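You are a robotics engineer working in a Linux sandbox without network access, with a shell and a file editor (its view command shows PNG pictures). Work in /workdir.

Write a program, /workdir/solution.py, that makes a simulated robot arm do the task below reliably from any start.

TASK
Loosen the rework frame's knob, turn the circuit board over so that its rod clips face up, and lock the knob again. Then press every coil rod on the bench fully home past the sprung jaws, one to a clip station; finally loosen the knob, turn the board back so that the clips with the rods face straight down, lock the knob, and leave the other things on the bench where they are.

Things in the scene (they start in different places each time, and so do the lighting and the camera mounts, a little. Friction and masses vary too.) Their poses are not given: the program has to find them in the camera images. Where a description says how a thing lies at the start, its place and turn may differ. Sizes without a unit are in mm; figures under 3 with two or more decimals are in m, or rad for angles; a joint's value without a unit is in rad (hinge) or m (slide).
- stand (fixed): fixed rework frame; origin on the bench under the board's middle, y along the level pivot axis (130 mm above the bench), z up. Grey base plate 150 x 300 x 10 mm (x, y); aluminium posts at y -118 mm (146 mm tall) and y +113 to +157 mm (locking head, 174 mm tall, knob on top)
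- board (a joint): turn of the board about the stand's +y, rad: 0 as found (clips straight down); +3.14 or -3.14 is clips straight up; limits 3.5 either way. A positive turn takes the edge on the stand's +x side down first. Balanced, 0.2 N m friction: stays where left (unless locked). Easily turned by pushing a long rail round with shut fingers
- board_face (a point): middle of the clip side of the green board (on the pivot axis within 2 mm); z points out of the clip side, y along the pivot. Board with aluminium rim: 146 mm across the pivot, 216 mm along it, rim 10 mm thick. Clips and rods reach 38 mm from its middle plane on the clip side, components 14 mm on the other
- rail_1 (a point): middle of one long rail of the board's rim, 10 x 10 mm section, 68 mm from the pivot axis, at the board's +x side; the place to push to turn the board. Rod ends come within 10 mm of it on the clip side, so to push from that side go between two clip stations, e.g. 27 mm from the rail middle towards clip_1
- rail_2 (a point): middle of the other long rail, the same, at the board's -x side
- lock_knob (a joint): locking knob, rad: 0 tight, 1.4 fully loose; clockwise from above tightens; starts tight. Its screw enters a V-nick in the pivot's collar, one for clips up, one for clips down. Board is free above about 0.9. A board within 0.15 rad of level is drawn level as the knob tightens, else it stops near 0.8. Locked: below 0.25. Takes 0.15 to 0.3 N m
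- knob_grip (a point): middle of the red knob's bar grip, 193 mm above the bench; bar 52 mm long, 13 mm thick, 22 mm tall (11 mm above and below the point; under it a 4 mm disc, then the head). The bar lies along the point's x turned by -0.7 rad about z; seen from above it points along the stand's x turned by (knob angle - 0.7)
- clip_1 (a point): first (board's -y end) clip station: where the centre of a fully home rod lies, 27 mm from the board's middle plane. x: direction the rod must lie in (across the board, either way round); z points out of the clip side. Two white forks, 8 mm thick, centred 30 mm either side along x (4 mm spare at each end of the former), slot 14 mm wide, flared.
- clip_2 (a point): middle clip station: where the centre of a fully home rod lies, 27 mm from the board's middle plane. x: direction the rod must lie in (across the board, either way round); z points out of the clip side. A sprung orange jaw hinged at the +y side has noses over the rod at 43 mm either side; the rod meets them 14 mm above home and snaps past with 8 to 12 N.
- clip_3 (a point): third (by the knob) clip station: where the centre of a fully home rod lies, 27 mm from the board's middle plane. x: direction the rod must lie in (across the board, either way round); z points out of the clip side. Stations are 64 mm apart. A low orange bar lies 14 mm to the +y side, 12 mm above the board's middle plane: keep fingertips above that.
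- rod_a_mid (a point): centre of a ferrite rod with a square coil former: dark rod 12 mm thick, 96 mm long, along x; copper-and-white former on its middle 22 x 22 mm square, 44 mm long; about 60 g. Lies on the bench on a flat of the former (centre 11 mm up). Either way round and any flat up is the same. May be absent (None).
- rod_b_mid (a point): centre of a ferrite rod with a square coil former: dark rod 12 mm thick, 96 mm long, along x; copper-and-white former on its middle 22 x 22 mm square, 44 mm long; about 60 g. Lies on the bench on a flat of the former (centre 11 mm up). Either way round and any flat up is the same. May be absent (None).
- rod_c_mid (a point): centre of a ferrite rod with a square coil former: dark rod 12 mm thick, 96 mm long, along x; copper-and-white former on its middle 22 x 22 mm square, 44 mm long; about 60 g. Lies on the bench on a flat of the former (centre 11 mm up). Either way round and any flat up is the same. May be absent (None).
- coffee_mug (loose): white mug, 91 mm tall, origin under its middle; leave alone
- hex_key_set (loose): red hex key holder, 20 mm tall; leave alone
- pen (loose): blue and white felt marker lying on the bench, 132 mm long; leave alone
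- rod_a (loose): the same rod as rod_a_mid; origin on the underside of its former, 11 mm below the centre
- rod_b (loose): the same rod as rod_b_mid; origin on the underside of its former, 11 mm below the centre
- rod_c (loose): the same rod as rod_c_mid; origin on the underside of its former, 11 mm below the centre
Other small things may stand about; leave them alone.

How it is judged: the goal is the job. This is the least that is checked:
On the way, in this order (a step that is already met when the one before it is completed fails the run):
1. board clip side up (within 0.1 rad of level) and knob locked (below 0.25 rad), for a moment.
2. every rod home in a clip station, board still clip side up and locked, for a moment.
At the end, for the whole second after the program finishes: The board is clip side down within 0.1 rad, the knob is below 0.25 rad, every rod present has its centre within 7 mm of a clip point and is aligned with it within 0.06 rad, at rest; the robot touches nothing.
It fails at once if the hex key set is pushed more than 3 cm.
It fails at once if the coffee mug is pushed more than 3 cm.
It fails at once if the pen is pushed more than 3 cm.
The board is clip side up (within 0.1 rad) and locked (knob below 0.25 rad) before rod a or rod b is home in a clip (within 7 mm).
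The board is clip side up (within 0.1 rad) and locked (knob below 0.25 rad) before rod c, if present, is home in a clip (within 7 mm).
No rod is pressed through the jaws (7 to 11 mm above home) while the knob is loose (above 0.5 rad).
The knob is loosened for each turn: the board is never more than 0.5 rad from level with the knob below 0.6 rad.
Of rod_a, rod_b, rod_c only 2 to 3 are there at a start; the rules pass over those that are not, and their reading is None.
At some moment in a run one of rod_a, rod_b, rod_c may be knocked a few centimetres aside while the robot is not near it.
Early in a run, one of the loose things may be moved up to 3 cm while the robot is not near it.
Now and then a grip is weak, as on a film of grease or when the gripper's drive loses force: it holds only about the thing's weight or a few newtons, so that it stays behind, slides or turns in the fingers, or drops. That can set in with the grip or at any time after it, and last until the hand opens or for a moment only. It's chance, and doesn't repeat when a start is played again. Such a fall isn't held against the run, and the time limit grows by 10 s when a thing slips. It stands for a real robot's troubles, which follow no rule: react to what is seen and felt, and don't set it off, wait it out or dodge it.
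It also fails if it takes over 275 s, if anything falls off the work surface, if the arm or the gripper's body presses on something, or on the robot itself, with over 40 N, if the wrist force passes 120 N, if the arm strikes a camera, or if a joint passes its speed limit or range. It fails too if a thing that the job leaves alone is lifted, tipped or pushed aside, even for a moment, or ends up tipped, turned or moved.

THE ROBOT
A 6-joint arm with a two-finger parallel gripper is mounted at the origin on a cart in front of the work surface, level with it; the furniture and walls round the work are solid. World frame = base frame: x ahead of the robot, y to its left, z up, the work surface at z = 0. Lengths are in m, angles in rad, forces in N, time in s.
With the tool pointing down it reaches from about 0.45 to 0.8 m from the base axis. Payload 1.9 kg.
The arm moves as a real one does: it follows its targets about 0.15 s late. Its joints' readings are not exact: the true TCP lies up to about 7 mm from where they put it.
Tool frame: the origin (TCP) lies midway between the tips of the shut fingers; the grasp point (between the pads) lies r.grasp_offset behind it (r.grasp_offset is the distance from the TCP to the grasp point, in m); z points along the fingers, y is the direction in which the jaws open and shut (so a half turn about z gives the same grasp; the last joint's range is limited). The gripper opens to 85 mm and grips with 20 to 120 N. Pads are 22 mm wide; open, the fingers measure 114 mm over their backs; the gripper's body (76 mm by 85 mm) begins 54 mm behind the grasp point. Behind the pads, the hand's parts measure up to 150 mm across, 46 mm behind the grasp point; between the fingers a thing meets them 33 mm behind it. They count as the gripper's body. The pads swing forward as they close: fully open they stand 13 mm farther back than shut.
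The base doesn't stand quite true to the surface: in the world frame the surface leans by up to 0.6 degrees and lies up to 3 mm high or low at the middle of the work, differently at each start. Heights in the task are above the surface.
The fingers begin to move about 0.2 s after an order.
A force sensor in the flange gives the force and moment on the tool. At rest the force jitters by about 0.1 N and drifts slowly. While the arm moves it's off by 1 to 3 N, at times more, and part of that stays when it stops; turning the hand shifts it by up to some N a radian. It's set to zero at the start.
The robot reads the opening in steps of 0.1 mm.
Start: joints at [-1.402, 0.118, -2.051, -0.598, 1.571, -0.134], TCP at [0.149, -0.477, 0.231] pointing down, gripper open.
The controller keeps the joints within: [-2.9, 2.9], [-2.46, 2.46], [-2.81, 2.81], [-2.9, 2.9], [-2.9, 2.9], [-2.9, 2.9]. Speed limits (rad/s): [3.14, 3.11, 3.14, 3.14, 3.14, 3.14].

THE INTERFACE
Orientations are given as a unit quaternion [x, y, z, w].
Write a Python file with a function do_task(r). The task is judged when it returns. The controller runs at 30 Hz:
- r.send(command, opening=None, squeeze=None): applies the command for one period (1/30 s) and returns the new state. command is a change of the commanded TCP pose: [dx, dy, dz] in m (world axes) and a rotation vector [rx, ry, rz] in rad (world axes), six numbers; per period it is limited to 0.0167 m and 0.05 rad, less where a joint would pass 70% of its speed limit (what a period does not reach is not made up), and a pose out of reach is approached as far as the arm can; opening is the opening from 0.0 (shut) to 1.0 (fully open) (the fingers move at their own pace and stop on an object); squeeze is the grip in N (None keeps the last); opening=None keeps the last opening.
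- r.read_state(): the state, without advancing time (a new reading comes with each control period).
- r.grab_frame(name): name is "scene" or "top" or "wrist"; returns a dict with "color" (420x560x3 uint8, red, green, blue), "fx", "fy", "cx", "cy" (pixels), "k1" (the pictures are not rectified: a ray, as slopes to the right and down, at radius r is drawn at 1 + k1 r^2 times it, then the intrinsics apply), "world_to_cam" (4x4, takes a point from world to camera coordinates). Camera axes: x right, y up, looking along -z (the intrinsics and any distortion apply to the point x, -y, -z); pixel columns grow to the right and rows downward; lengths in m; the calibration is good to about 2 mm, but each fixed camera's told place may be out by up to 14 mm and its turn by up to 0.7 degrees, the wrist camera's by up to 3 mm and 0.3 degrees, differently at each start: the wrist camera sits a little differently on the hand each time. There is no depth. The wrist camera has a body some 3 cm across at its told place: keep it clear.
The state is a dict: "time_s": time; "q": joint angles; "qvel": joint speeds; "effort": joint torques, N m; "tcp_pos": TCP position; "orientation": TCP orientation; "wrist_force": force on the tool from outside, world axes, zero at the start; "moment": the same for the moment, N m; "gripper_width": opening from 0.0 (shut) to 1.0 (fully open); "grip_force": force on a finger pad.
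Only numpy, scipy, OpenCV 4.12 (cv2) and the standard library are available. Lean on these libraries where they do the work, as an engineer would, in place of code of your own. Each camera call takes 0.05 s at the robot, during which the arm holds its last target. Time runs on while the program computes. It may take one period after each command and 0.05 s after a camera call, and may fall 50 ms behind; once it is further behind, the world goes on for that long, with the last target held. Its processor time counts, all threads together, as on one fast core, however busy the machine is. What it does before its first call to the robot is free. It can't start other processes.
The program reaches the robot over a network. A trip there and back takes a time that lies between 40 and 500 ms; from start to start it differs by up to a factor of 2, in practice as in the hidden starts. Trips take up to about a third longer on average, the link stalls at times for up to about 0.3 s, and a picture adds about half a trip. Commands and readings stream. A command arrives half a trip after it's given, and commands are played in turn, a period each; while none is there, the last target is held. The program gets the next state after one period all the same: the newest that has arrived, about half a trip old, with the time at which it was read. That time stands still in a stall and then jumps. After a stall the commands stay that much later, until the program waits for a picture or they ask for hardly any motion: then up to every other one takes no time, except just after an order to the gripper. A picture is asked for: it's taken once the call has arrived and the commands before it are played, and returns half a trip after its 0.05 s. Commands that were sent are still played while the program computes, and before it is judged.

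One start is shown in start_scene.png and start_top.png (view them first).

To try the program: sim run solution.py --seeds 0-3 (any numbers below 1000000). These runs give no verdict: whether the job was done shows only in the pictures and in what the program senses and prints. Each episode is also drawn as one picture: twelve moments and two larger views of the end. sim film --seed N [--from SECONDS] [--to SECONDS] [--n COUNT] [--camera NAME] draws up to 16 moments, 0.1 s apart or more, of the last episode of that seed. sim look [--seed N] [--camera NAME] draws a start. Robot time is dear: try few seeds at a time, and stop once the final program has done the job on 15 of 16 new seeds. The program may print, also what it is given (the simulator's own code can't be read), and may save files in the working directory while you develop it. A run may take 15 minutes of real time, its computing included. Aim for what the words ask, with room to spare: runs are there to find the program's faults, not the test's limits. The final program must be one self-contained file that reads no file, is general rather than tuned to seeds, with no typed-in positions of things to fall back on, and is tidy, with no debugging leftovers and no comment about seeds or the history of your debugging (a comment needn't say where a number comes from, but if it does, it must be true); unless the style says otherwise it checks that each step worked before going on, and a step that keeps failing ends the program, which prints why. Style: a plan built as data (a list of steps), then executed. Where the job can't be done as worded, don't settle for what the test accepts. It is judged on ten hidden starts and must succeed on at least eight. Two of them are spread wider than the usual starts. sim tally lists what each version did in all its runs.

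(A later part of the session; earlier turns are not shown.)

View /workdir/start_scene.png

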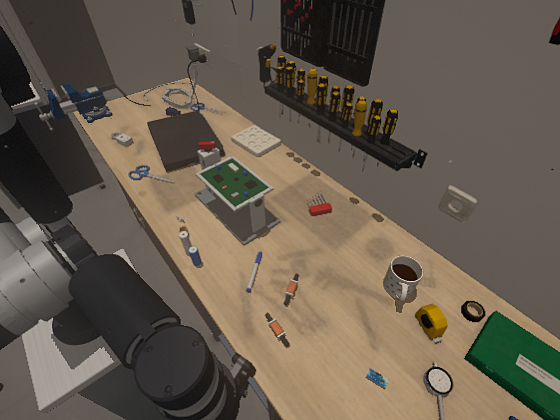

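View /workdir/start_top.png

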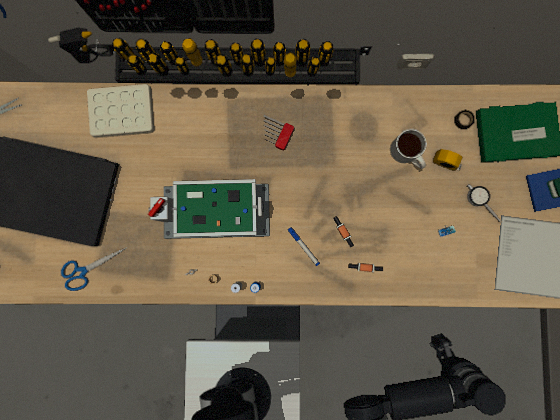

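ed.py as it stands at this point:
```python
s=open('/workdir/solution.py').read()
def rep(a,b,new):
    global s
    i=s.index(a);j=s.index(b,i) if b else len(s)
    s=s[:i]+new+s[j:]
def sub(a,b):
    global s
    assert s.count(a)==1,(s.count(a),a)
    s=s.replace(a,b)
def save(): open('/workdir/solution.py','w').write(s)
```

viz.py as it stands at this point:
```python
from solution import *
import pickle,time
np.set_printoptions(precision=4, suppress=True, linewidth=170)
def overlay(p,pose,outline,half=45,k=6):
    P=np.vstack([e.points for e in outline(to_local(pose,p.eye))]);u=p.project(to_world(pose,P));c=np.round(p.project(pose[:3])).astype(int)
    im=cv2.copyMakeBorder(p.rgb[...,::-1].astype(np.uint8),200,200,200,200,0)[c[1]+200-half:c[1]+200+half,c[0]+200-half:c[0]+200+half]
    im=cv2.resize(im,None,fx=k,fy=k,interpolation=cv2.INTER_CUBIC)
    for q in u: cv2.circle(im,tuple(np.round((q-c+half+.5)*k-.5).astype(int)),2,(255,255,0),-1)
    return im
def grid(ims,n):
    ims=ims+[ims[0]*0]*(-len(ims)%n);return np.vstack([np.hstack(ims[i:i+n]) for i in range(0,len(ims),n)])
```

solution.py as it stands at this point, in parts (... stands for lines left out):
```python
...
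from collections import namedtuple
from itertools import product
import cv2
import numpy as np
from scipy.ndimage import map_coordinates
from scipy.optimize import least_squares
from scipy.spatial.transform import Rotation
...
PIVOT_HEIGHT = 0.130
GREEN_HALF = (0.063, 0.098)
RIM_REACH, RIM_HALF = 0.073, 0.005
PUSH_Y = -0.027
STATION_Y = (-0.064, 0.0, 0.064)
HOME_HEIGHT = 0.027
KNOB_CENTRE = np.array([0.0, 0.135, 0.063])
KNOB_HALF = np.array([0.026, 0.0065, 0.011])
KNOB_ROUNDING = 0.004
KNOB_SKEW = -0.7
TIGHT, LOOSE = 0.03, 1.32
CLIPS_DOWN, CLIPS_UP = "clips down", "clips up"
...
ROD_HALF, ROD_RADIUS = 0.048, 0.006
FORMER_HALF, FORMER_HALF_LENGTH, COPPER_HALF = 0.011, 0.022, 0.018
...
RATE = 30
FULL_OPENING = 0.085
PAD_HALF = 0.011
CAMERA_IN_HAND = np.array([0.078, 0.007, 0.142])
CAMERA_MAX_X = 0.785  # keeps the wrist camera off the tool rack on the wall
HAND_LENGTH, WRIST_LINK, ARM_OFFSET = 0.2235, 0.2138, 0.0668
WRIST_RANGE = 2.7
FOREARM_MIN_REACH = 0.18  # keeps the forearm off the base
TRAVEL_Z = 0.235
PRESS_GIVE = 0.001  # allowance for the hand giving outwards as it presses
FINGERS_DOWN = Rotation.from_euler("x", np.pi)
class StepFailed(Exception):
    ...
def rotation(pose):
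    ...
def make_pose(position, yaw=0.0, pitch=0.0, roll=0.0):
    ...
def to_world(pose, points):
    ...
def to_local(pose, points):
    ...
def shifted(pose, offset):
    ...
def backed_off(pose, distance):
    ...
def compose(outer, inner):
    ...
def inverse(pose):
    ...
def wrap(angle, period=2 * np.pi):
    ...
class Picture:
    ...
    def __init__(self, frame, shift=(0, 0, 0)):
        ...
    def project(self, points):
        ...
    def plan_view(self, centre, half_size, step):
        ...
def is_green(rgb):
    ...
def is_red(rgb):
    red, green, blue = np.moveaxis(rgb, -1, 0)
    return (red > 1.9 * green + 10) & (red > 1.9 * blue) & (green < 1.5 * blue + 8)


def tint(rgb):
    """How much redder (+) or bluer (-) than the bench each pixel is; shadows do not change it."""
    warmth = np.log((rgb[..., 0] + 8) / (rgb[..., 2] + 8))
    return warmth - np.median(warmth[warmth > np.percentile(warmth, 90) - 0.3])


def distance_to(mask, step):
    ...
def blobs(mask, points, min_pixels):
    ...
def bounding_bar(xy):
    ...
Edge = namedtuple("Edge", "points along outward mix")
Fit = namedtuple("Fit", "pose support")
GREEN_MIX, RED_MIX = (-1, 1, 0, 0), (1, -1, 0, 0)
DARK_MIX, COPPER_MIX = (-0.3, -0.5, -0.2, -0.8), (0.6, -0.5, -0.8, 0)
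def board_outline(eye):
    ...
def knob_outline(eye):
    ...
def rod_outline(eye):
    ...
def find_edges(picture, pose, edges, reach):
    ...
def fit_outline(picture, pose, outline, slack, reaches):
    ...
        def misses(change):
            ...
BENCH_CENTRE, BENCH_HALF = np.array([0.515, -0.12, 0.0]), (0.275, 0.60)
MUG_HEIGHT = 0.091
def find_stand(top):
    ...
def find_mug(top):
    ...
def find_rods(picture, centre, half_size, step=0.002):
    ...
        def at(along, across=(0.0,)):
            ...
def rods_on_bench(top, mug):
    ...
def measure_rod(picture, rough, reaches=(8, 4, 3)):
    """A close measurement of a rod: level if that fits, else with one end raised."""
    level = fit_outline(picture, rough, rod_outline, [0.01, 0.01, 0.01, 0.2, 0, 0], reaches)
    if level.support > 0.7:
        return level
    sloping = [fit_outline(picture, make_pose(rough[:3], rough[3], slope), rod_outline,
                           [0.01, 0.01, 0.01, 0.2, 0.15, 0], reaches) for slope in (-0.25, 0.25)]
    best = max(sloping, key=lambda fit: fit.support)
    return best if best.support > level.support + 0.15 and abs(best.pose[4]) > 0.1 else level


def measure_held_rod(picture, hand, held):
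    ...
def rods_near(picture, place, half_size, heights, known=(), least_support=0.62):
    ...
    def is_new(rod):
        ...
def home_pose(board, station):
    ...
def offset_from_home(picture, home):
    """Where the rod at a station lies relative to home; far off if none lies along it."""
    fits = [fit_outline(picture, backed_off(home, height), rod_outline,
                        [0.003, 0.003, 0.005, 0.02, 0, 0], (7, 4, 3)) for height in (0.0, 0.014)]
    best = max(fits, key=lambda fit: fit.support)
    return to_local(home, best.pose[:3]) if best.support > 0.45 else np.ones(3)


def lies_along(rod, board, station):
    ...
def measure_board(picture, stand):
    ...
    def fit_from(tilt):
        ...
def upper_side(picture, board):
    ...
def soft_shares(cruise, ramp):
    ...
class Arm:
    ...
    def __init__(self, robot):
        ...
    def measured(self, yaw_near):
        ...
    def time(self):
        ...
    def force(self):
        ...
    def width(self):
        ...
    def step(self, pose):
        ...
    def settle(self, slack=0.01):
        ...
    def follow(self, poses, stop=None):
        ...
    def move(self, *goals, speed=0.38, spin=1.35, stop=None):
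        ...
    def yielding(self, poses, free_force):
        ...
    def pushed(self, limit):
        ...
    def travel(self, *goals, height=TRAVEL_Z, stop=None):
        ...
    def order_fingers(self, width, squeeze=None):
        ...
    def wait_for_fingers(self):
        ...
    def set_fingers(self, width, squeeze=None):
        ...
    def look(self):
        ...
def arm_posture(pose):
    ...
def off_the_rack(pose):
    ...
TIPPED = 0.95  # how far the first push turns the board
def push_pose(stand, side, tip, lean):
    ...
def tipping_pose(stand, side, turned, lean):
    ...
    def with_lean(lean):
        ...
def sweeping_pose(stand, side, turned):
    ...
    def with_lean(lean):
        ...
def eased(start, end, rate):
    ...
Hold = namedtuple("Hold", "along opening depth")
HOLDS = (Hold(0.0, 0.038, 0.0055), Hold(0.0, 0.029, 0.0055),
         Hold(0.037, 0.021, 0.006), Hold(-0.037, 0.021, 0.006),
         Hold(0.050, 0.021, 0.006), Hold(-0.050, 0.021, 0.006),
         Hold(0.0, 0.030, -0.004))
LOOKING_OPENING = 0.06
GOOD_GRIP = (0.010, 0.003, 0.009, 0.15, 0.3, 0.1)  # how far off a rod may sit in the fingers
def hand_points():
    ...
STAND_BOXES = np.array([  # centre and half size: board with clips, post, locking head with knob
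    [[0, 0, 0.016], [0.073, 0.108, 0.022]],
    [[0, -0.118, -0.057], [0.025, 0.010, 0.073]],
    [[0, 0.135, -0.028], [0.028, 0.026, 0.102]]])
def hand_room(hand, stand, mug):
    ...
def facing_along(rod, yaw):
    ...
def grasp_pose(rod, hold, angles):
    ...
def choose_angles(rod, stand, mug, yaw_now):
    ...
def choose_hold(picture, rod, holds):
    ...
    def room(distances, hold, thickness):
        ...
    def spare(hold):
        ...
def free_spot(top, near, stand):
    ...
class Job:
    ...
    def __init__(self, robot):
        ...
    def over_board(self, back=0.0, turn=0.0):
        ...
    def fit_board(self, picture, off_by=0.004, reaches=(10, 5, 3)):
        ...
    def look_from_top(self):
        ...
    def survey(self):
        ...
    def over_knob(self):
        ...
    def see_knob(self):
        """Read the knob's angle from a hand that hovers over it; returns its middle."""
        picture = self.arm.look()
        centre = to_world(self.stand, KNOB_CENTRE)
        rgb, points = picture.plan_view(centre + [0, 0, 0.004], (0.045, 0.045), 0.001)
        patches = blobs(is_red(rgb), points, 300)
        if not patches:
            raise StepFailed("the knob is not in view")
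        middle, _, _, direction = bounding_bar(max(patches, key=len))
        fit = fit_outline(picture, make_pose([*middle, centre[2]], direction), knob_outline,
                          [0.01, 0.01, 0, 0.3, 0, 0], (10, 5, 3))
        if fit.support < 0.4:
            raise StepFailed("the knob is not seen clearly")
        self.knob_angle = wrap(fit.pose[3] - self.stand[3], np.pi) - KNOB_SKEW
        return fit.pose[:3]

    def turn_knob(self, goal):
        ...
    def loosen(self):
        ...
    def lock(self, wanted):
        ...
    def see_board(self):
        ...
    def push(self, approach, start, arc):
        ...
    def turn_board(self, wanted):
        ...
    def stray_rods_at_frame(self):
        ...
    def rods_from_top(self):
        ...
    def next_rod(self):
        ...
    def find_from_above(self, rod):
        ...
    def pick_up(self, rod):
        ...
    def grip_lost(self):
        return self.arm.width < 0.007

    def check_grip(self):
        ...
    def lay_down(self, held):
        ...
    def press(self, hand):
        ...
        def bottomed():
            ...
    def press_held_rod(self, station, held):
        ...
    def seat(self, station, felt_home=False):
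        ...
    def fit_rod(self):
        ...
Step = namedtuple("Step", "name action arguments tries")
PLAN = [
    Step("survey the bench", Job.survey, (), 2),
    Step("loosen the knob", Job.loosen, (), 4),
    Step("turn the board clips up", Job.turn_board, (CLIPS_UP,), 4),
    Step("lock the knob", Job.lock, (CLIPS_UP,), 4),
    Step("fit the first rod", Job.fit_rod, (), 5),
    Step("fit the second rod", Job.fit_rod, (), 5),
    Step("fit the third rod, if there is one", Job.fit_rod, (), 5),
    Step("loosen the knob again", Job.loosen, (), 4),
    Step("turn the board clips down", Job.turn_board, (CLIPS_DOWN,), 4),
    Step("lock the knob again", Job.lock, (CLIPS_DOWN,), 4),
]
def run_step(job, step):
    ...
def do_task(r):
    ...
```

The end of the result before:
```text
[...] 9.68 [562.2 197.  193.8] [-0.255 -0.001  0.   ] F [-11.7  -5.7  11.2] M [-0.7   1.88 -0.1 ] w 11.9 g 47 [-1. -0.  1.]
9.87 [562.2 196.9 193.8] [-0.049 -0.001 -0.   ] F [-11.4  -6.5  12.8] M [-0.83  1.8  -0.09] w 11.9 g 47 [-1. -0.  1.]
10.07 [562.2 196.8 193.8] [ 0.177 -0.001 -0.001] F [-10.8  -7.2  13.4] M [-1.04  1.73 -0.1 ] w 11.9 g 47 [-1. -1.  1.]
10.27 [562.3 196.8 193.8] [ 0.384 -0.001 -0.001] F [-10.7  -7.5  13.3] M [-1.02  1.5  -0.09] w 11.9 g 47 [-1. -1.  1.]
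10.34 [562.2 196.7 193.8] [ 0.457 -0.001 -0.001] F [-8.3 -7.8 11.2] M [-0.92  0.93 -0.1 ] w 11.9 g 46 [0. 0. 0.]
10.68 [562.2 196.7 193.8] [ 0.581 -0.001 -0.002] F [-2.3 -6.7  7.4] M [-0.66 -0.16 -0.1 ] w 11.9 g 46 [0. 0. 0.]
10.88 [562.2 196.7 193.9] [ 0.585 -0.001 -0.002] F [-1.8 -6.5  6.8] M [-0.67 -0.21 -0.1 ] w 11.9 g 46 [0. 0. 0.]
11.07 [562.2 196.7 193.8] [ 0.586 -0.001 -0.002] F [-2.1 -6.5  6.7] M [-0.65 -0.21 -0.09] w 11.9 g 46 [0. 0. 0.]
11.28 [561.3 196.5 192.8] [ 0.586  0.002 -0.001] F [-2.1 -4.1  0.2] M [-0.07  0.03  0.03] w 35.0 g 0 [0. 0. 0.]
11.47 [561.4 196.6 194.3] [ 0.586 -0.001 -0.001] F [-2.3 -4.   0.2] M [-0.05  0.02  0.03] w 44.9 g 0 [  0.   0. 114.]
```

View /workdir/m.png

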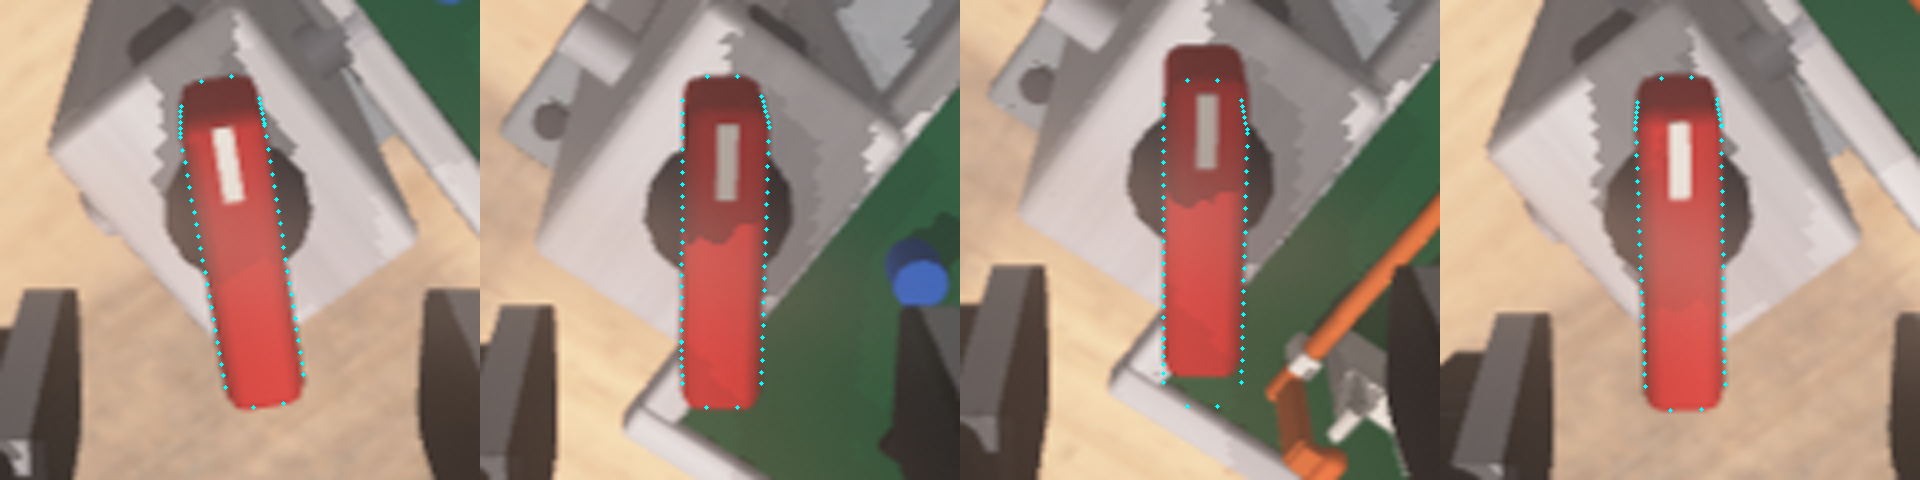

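```bash
cd /workdir && cat > e1.py <<'E'
from ed import *
sub("return (red > 1.9 * green + 10) & (red > 1.9 * blue) & (green < 1.5 * blue + 8)","return (red > 1.55 * green + 10) & (red > 1.55 * blue) & (green < 1.3 * blue + 8)")
sub("""        middle, _, _, direction = bounding_bar(max(patches, key=len))
        fit = fit_outline(picture, make_pose([*middle, centre[2]], direction), knob_outline,
                          [0.01, 0.01, 0, 0.3, 0, 0], (10, 5, 3))""","""        direction = bounding_bar(max(patches, key=len))[3]
        fit = fit_outline(picture, make_pose(centre, direction), knob_outline,
                          [0.003, 0.003, 0, 0.3, 0, 0], (10, 5, 3))""")
sub("return self.arm.width < 0.007","return self.arm.width < 0.005")
save()
E
python3 e1.py; python3 kn.py | awk '{print}' | cut -c1-120 | awk 'NR%3==1 || /^d/' | head -60; python3 kn.py | grep -o "L [0-9]* W [0-9]*" | sort | uniq -c
cat > ch.py <<'E'
from viz import *
import inspect,solution
fr,log=pickle.load(open('d/0.4026_282.5.pkl','rb'))
p=Picture(fr[15][1]);s=fr[15][2]
rod=rods_near(p,np.array(s['tcp_pos']),(.11,.11),[.016])[0]
e=(Rotation.from_quat(s['orientation'])*FINGERS_DOWN.inv()).as_euler('ZYX');print(e,rod)
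rod=facing_along(rod,e[0])
src=inspect.getsource(choose_hold).replace("    best = max","    for h in holds: print(h,room(to_any,h,.0075),room(to_tall,h,.014),spare(h))\n    cv2.imwrite('m.png',cv2.resize(np.hstack([rgb[...,::-1],np.dstack([(to_any==0)*255,own*255,(to_tall==0)*255])]).astype(np.uint8),None,fx=4,fy=4))\n    best = max")
exec(src);print(choose_hold(p,rod,HOLDS))
stand=make_pose([0.5596,0.0615,0.1354],-0.0341)
for h in HOLDS: print(h,hand_room(grasp_pose(rod,h,(rod[3],e[1],e[2])),stand,np.zeros((0,3))))
E
python3 ch.py
```

View /workdir/m.png

```text
d/0.4026_282.5.pkl [ 0.5596  0.0615  0.1354 -0.0341] [0.0001 0.0006]
  24.8 L 57 W 13 [-1.9 -0.4] [-1.9 -0.2] 1.00 1.319 | [-1.9 -0.2] 1.00 1.319
d/0.4141_282.5.pkl [ 0.6025  0.1661  0.1356 -0.206 ] [-0.0003  0.0002]
  7.0 L 58 W 14 [-1.9  0.7] [-2.   0.9] 1.00 0.070 | [-2.   0.9] 1.00 0.070
  30.4 L 57 W 14 [-2.   0.5] [-2.1  0.9] 1.00 0.034 | [-2.1  0.9] 1.00 0.034
d/0.4143_282.5.pkl [ 0.4956  0.0479  0.1285 -0.2949] [0.0033 0.0021]
  11.7 L 58 W 14 [-1.1  1.8] [-1.5  1.8] 0.95 1.333 | [-1.5  1.8] 0.95 1.333
  74.8 L 58 W 14 [-0.9  1.6] [-1.2  1.6] 0.92 0.039 | [-1.2  1.6] 0.92 0.039
  98.6 L 58 W 14 [-1.1  1.3] [-1.1  1.5] 0.92 0.041 | [-1.1  1.5] 0.92 0.041
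d/0.4153_282.5.pkl [0.5301 0.1324 0.1331 0.2027] [0.0017 0.0013]
  12.0 L 57 W 13 [-1.4  1.4] [-1.6  1. ] 1.00 1.325 | [-1.6  1. ] 1.00 1.325
  99.1 L 57 W 13 [-1.3  0.4] [-1.5  0.6] 1.00 0.040 | [-1.5  0.6] 1.00 0.040
  124.6 L 57 W 13 [-1.3  0.4] [-1.5  0.6] 1.00 0.041 | [-1.5  0.6] 1.00 0.041
d/0.4236_282.5.pkl [ 0.5946  0.0664  0.133  -0.1431] [-0.0014  0.0015]
  12.3 L 58 W 14 [-1.9  0.3] [-2.1  0. ] 1.00 1.323 | [-2.1  0. ] 1.00 1.323
d/0.4271_282.5.pkl [0.4743 0.1401 0.1333 0.1587] [0.0015 0.    ]
  25.6 L 57 W 13 [-1.5  1. ] [-1.7  0.8] 1.00 1.318 | [-1.7  0.8] 1.00 1.318
  82.7 L 57 W 13 [-1.5  1. ] [-1.7  0.7] 1.00 1.324 | [-1.7  0.7] 1.00 1.324
d/0.4333_282.5.pkl [ 0.5773  0.0895  0.134  -0.2593] [0.0028 0.0015]
  25.7 L 58 W 14 [-2.2  0.4] [-2.5  0.3] 0.97 1.327 | [-2.5  0.3] 0.97 1.327
d/0.4357_282.5.pkl [0.6206 0.0582 0.1338 0.0372] [0.0005 0.0005]
  6.6 L 58 W 14 [-1.9  0.2] [-2.1  0.4] 1.00 0.021 | [-2.1  0.4] 1.00 0.021
  29.2 L 58 W 14 [-1.9  0.1] [-2.   0.4] 1.00 0.036 | [-2.   0.4] 1.00 0.036
d/0.4545_282.5.pkl [0.6371 0.0671 0.1333 0.2585] [ 0.0019 -0.0015]
  12.2 L 58 W 13 [-0.2  0.7] [-0.4  0.5] 1.00 1.322 | [-0.4  0.5] 1.00 1.322
  89.8 L 58 W 14 [-0.2  0.3] [-0.4  0.4] 1.00 0.035 | [-0.4  0.4] 1.00 0.035
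  113.3 L 58 W 14 [-0.3  0.2] [-0.4  0.5] 1.00 0.033 | [-0.4  0.5] 1.00 0.033
d/0.4548_282.5.pkl [ 0.5109  0.0398  0.1337 -0.261 ] [0.0004 0.0006]
  11.5 L 58 W 13 [0.  1.2] [-0.1  1.1] 0.98 1.332 | [-0.1  1.1] 0.98 1.332
  58.7 L 57 W 13 [-0.4  0.5] [-0.4  0.7] 0.92 0.049 | [-0.4  0.7] 0.92 0.049
  82.3 L 57 W 13 [-0.4  0.5] [-0.4  0.6] 0.87 0.049 | [-0.4  0.6] 0.87 0.049
d/0.4554_282.5.pkl [ 0.5547  0.078   0.1353 -0.1559] [0.0002 0.0026]
  12.2 L 57 W 14 [-1.1  0.7] [-1.5  0.5] 1.00 1.318 | [-1.5  0.5] 1.00 1.318
  75.7 L 57 W 13 [-1.   0.5] [-1.  1.] 1.00 0.037 | [-1.  1.] 1.00 0.037
  99.3 L 57 W 14 [-0.9  0.6] [-1.  1.] 1.00 0.036 | [-1.  1.] 1.00 0.036
     23 L 57 W 13
      9 L 57 W 14
      5 L 58 W 13
     30 L 58 W 14
      1 L 59 W 14
[-0.985  -0.0004  0.0007] [ 0.6684 -0.1801  0.0149  2.1583  0.      0.    ]
Hold(along=0.0, opening=0.038, depth=0.0055) 0.0 0.0 0.0
Hold(along=0.0, opening=0.029, depth=0.0055) 0.0 0.0 0.0
Hold(along=0.037, opening=0.021, depth=0.006) 0.0 0.0 0.0
Hold(along=-0.037, opening=0.021, depth=0.006) 0.0 0.001 0.0
Hold(along=0.05, opening=0.021, depth=0.006) 0.0 0.0 0.0
Hold(along=-0.05, opening=0.021, depth=0.006) 0.0 0.011996899 0.0
Hold(along=0.0, opening=0.03, depth=-0.004) 0.0 0.0 0.0
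Hold(along=0.0, opening=0.03, depth=-0.004)
Hold(along=0.0, opening=0.038, depth=0.0055) 0.07271647469699327
Hold(along=0.0, opening=0.029, depth=0.0055) 0.07271647469699327
Hold(along=0.037, opening=0.021, depth=0.006) 0.052207055389356105
Hold(along=-0.037, opening=0.021, depth=0.006) 0.04558210983072379
Hold(along=0.05, opening=0.021, depth=0.006) 0.045001194057488814
Hold(along=-0.05, opening=0.021, depth=0.006) 0.03501392622264364
Hold(along=0.0, opening=0.03, depth=-0.004) 0.0727246325957327
```

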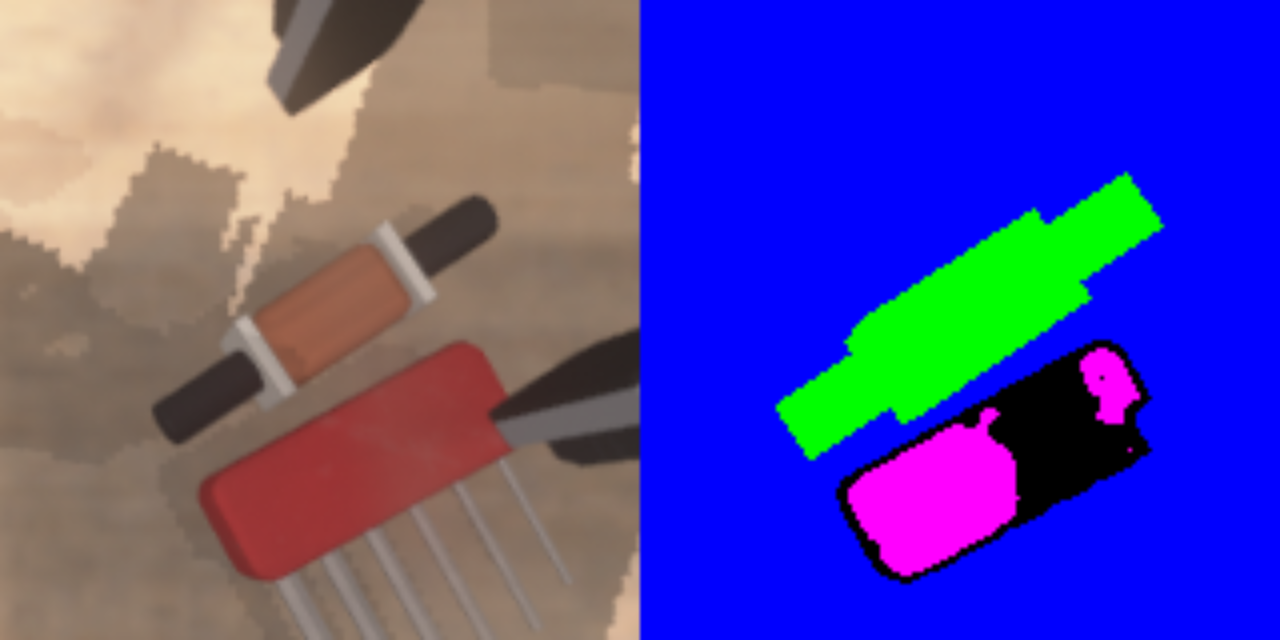

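```bash
cd /workdir && cat > e1.py <<'E'
from ed import *
sub("""    return warmth - np.median(warmth[warmth > np.percentile(warmth, 90) - 0.3])""","""    plain = warmth[~is_red(rgb)]
    return warmth - np.median(plain[abs(plain - np.percentile(plain, 75)) < 0.2])""")
save()
E
cp solution.py old.py; python3 e1.py; python3 ch.py; cat > tt.py <<'E'
from viz import *
import old,glob
for fn in sorted(glob.glob('d/0*.pkl')):
    fr,log=pickle.load(open(fn,'rb'))
    out=[]
    for n,f,s in fr:
        p=Picture(f)
        if n=='top':
            rgb,_=p.plan_view(BENCH_CENTRE+[0,0,.011],BENCH_HALF,.004);out.append('T%.2f'%(tint(rgb)-old.tint(rgb)).mean())
        elif s['tcp_pos'][2]<.1:
            rgb,_=p.plan_view(np.r_[s['tcp_pos'][:2],.015],(.08,.08),.001);out.append('w%.2f'%(tint(rgb)-old.tint(rgb)).mean())
    t=Picture(fr[0][1]);print(fn,out,len(find_mug(t)),len(old.find_mug(t)),find_stand(t)[:4])
E
python3 tt.py
```

View /workdir/m.png

```text
[-0.985  -0.0004  0.0007] [ 0.6684 -0.1801  0.0149  2.1583  0.      0.    ]
Hold(along=0.0, opening=0.038, depth=0.0055) 0.0 0.0 0.0
Hold(along=0.0, opening=0.029, depth=0.0055) 0.0 0.0 0.0
Hold(along=0.037, opening=0.021, depth=0.006) 0.0 0.0 0.0
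Hold(along=-0.037, opening=0.021, depth=0.006) 0.0050000004 0.0 0.0
Hold(along=0.05, opening=0.021, depth=0.006) 0.0 0.0 0.0
Hold(along=-0.05, opening=0.021, depth=0.006) 0.0137876 0.010596899 0.0025
Hold(along=0.0, opening=0.03, depth=-0.004) 0.0 0.0 0.0
Hold(along=-0.05, opening=0.021, depth=0.006)
Hold(along=0.0, opening=0.038, depth=0.0055) 0.07271647469699327
Hold(along=0.0, opening=0.029, depth=0.0055) 0.07271647469699327
Hold(along=0.037, opening=0.021, depth=0.006) 0.052207055389356105
Hold(along=-0.037, opening=0.021, depth=0.006) 0.04558210983072379
Hold(along=0.05, opening=0.021, depth=0.006) 0.045001194057488814
Hold(along=-0.05, opening=0.021, depth=0.006) 0.03501392622264364
Hold(along=0.0, opening=0.03, depth=-0.004) 0.0727246325957327
d/0.4026_282.5.pkl ['T-0.00', 'T-0.00', 'w0.00', 'T-0.00', 'w0.45', 'w-0.00', 'T-0.00', 'w-0.00'] 12 12 [ 0.5565  0.0578  0.13   -0.0286]
d/0.4141_282.5.pkl ['T0.00', 'T0.00', 'w0.00', 'T0.00', 'w0.00'] 12 12 [ 0.6023  0.1803  0.13   -0.1974]
d/0.4143_282.5.pkl ['T-0.00', 'T-0.00', 'w0.00', 'T-0.00', 'w0.00', 'T-0.00', 'w0.00'] 14 14 [ 0.476   0.051   0.13   -0.2783]
d/0.4153_282.5.pkl ['T-0.00', 'T-0.00', 'w0.00', 'T-0.00', 'w0.00', 'T-0.00', 'w0.00', 'T-0.00', 'w-0.00', 'w0.00'] 13 13 [0.5226 0.1502 0.13   0.2242]
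d/0.4236_282.5.pkl ['T0.00', 'T0.00', 'w0.00', 'T0.00', 'w0.00', 'T0.00', 'w0.00', 'w0.00'] 8 8 [ 0.5924  0.0697  0.13   -0.1394]
d/0.4271_282.5.pkl ['T0.00', 'T0.00', 'w0.00', 'T0.00', 'w0.00', 'T0.00', 'w0.00'] 9 9 [0.4723 0.1387 0.13   0.167 ]
d/0.4333_282.5.pkl ['T0.00', 'T0.00', 'w0.00', 'T0.00', 'w0.00', 'w0.00', 'T0.00', 'T0.00', 'w0.00'] 12 12 [ 0.5869  0.0998  0.13   -0.245 ]
d/0.4357_282.5.pkl ['T-0.00', 'T-0.00', 'w0.00', 'T-0.00', 'w-0.00', 'w0.00', 'T-0.00', 'w0.00'] 12 12 [0.6185 0.0528 0.13   0.05  ]
d/0.4545_282.5.pkl ['T0.00', 'T0.00', 'w0.00', 'T-0.00', 'w0.00', 'T-0.00', 'w-0.00'] 14 14 [0.6246 0.0889 0.13   0.2692]
d/0.4548_282.5.pkl ['T0.00', 'T0.00', 'w-0.00', 'T0.00', 'w-0.00', 'T0.00'] 8 8 [ 0.4998  0.0486  0.13   -0.2621]
d/0.4554_282.5.pkl ['T-0.00', 'T-0.00', 'w0.00', 'T-0.00', 'w0.00', 'T-0.00', 'w0.00'] 13 13 [ 0.5658  0.0927  0.13   -0.1489]
```

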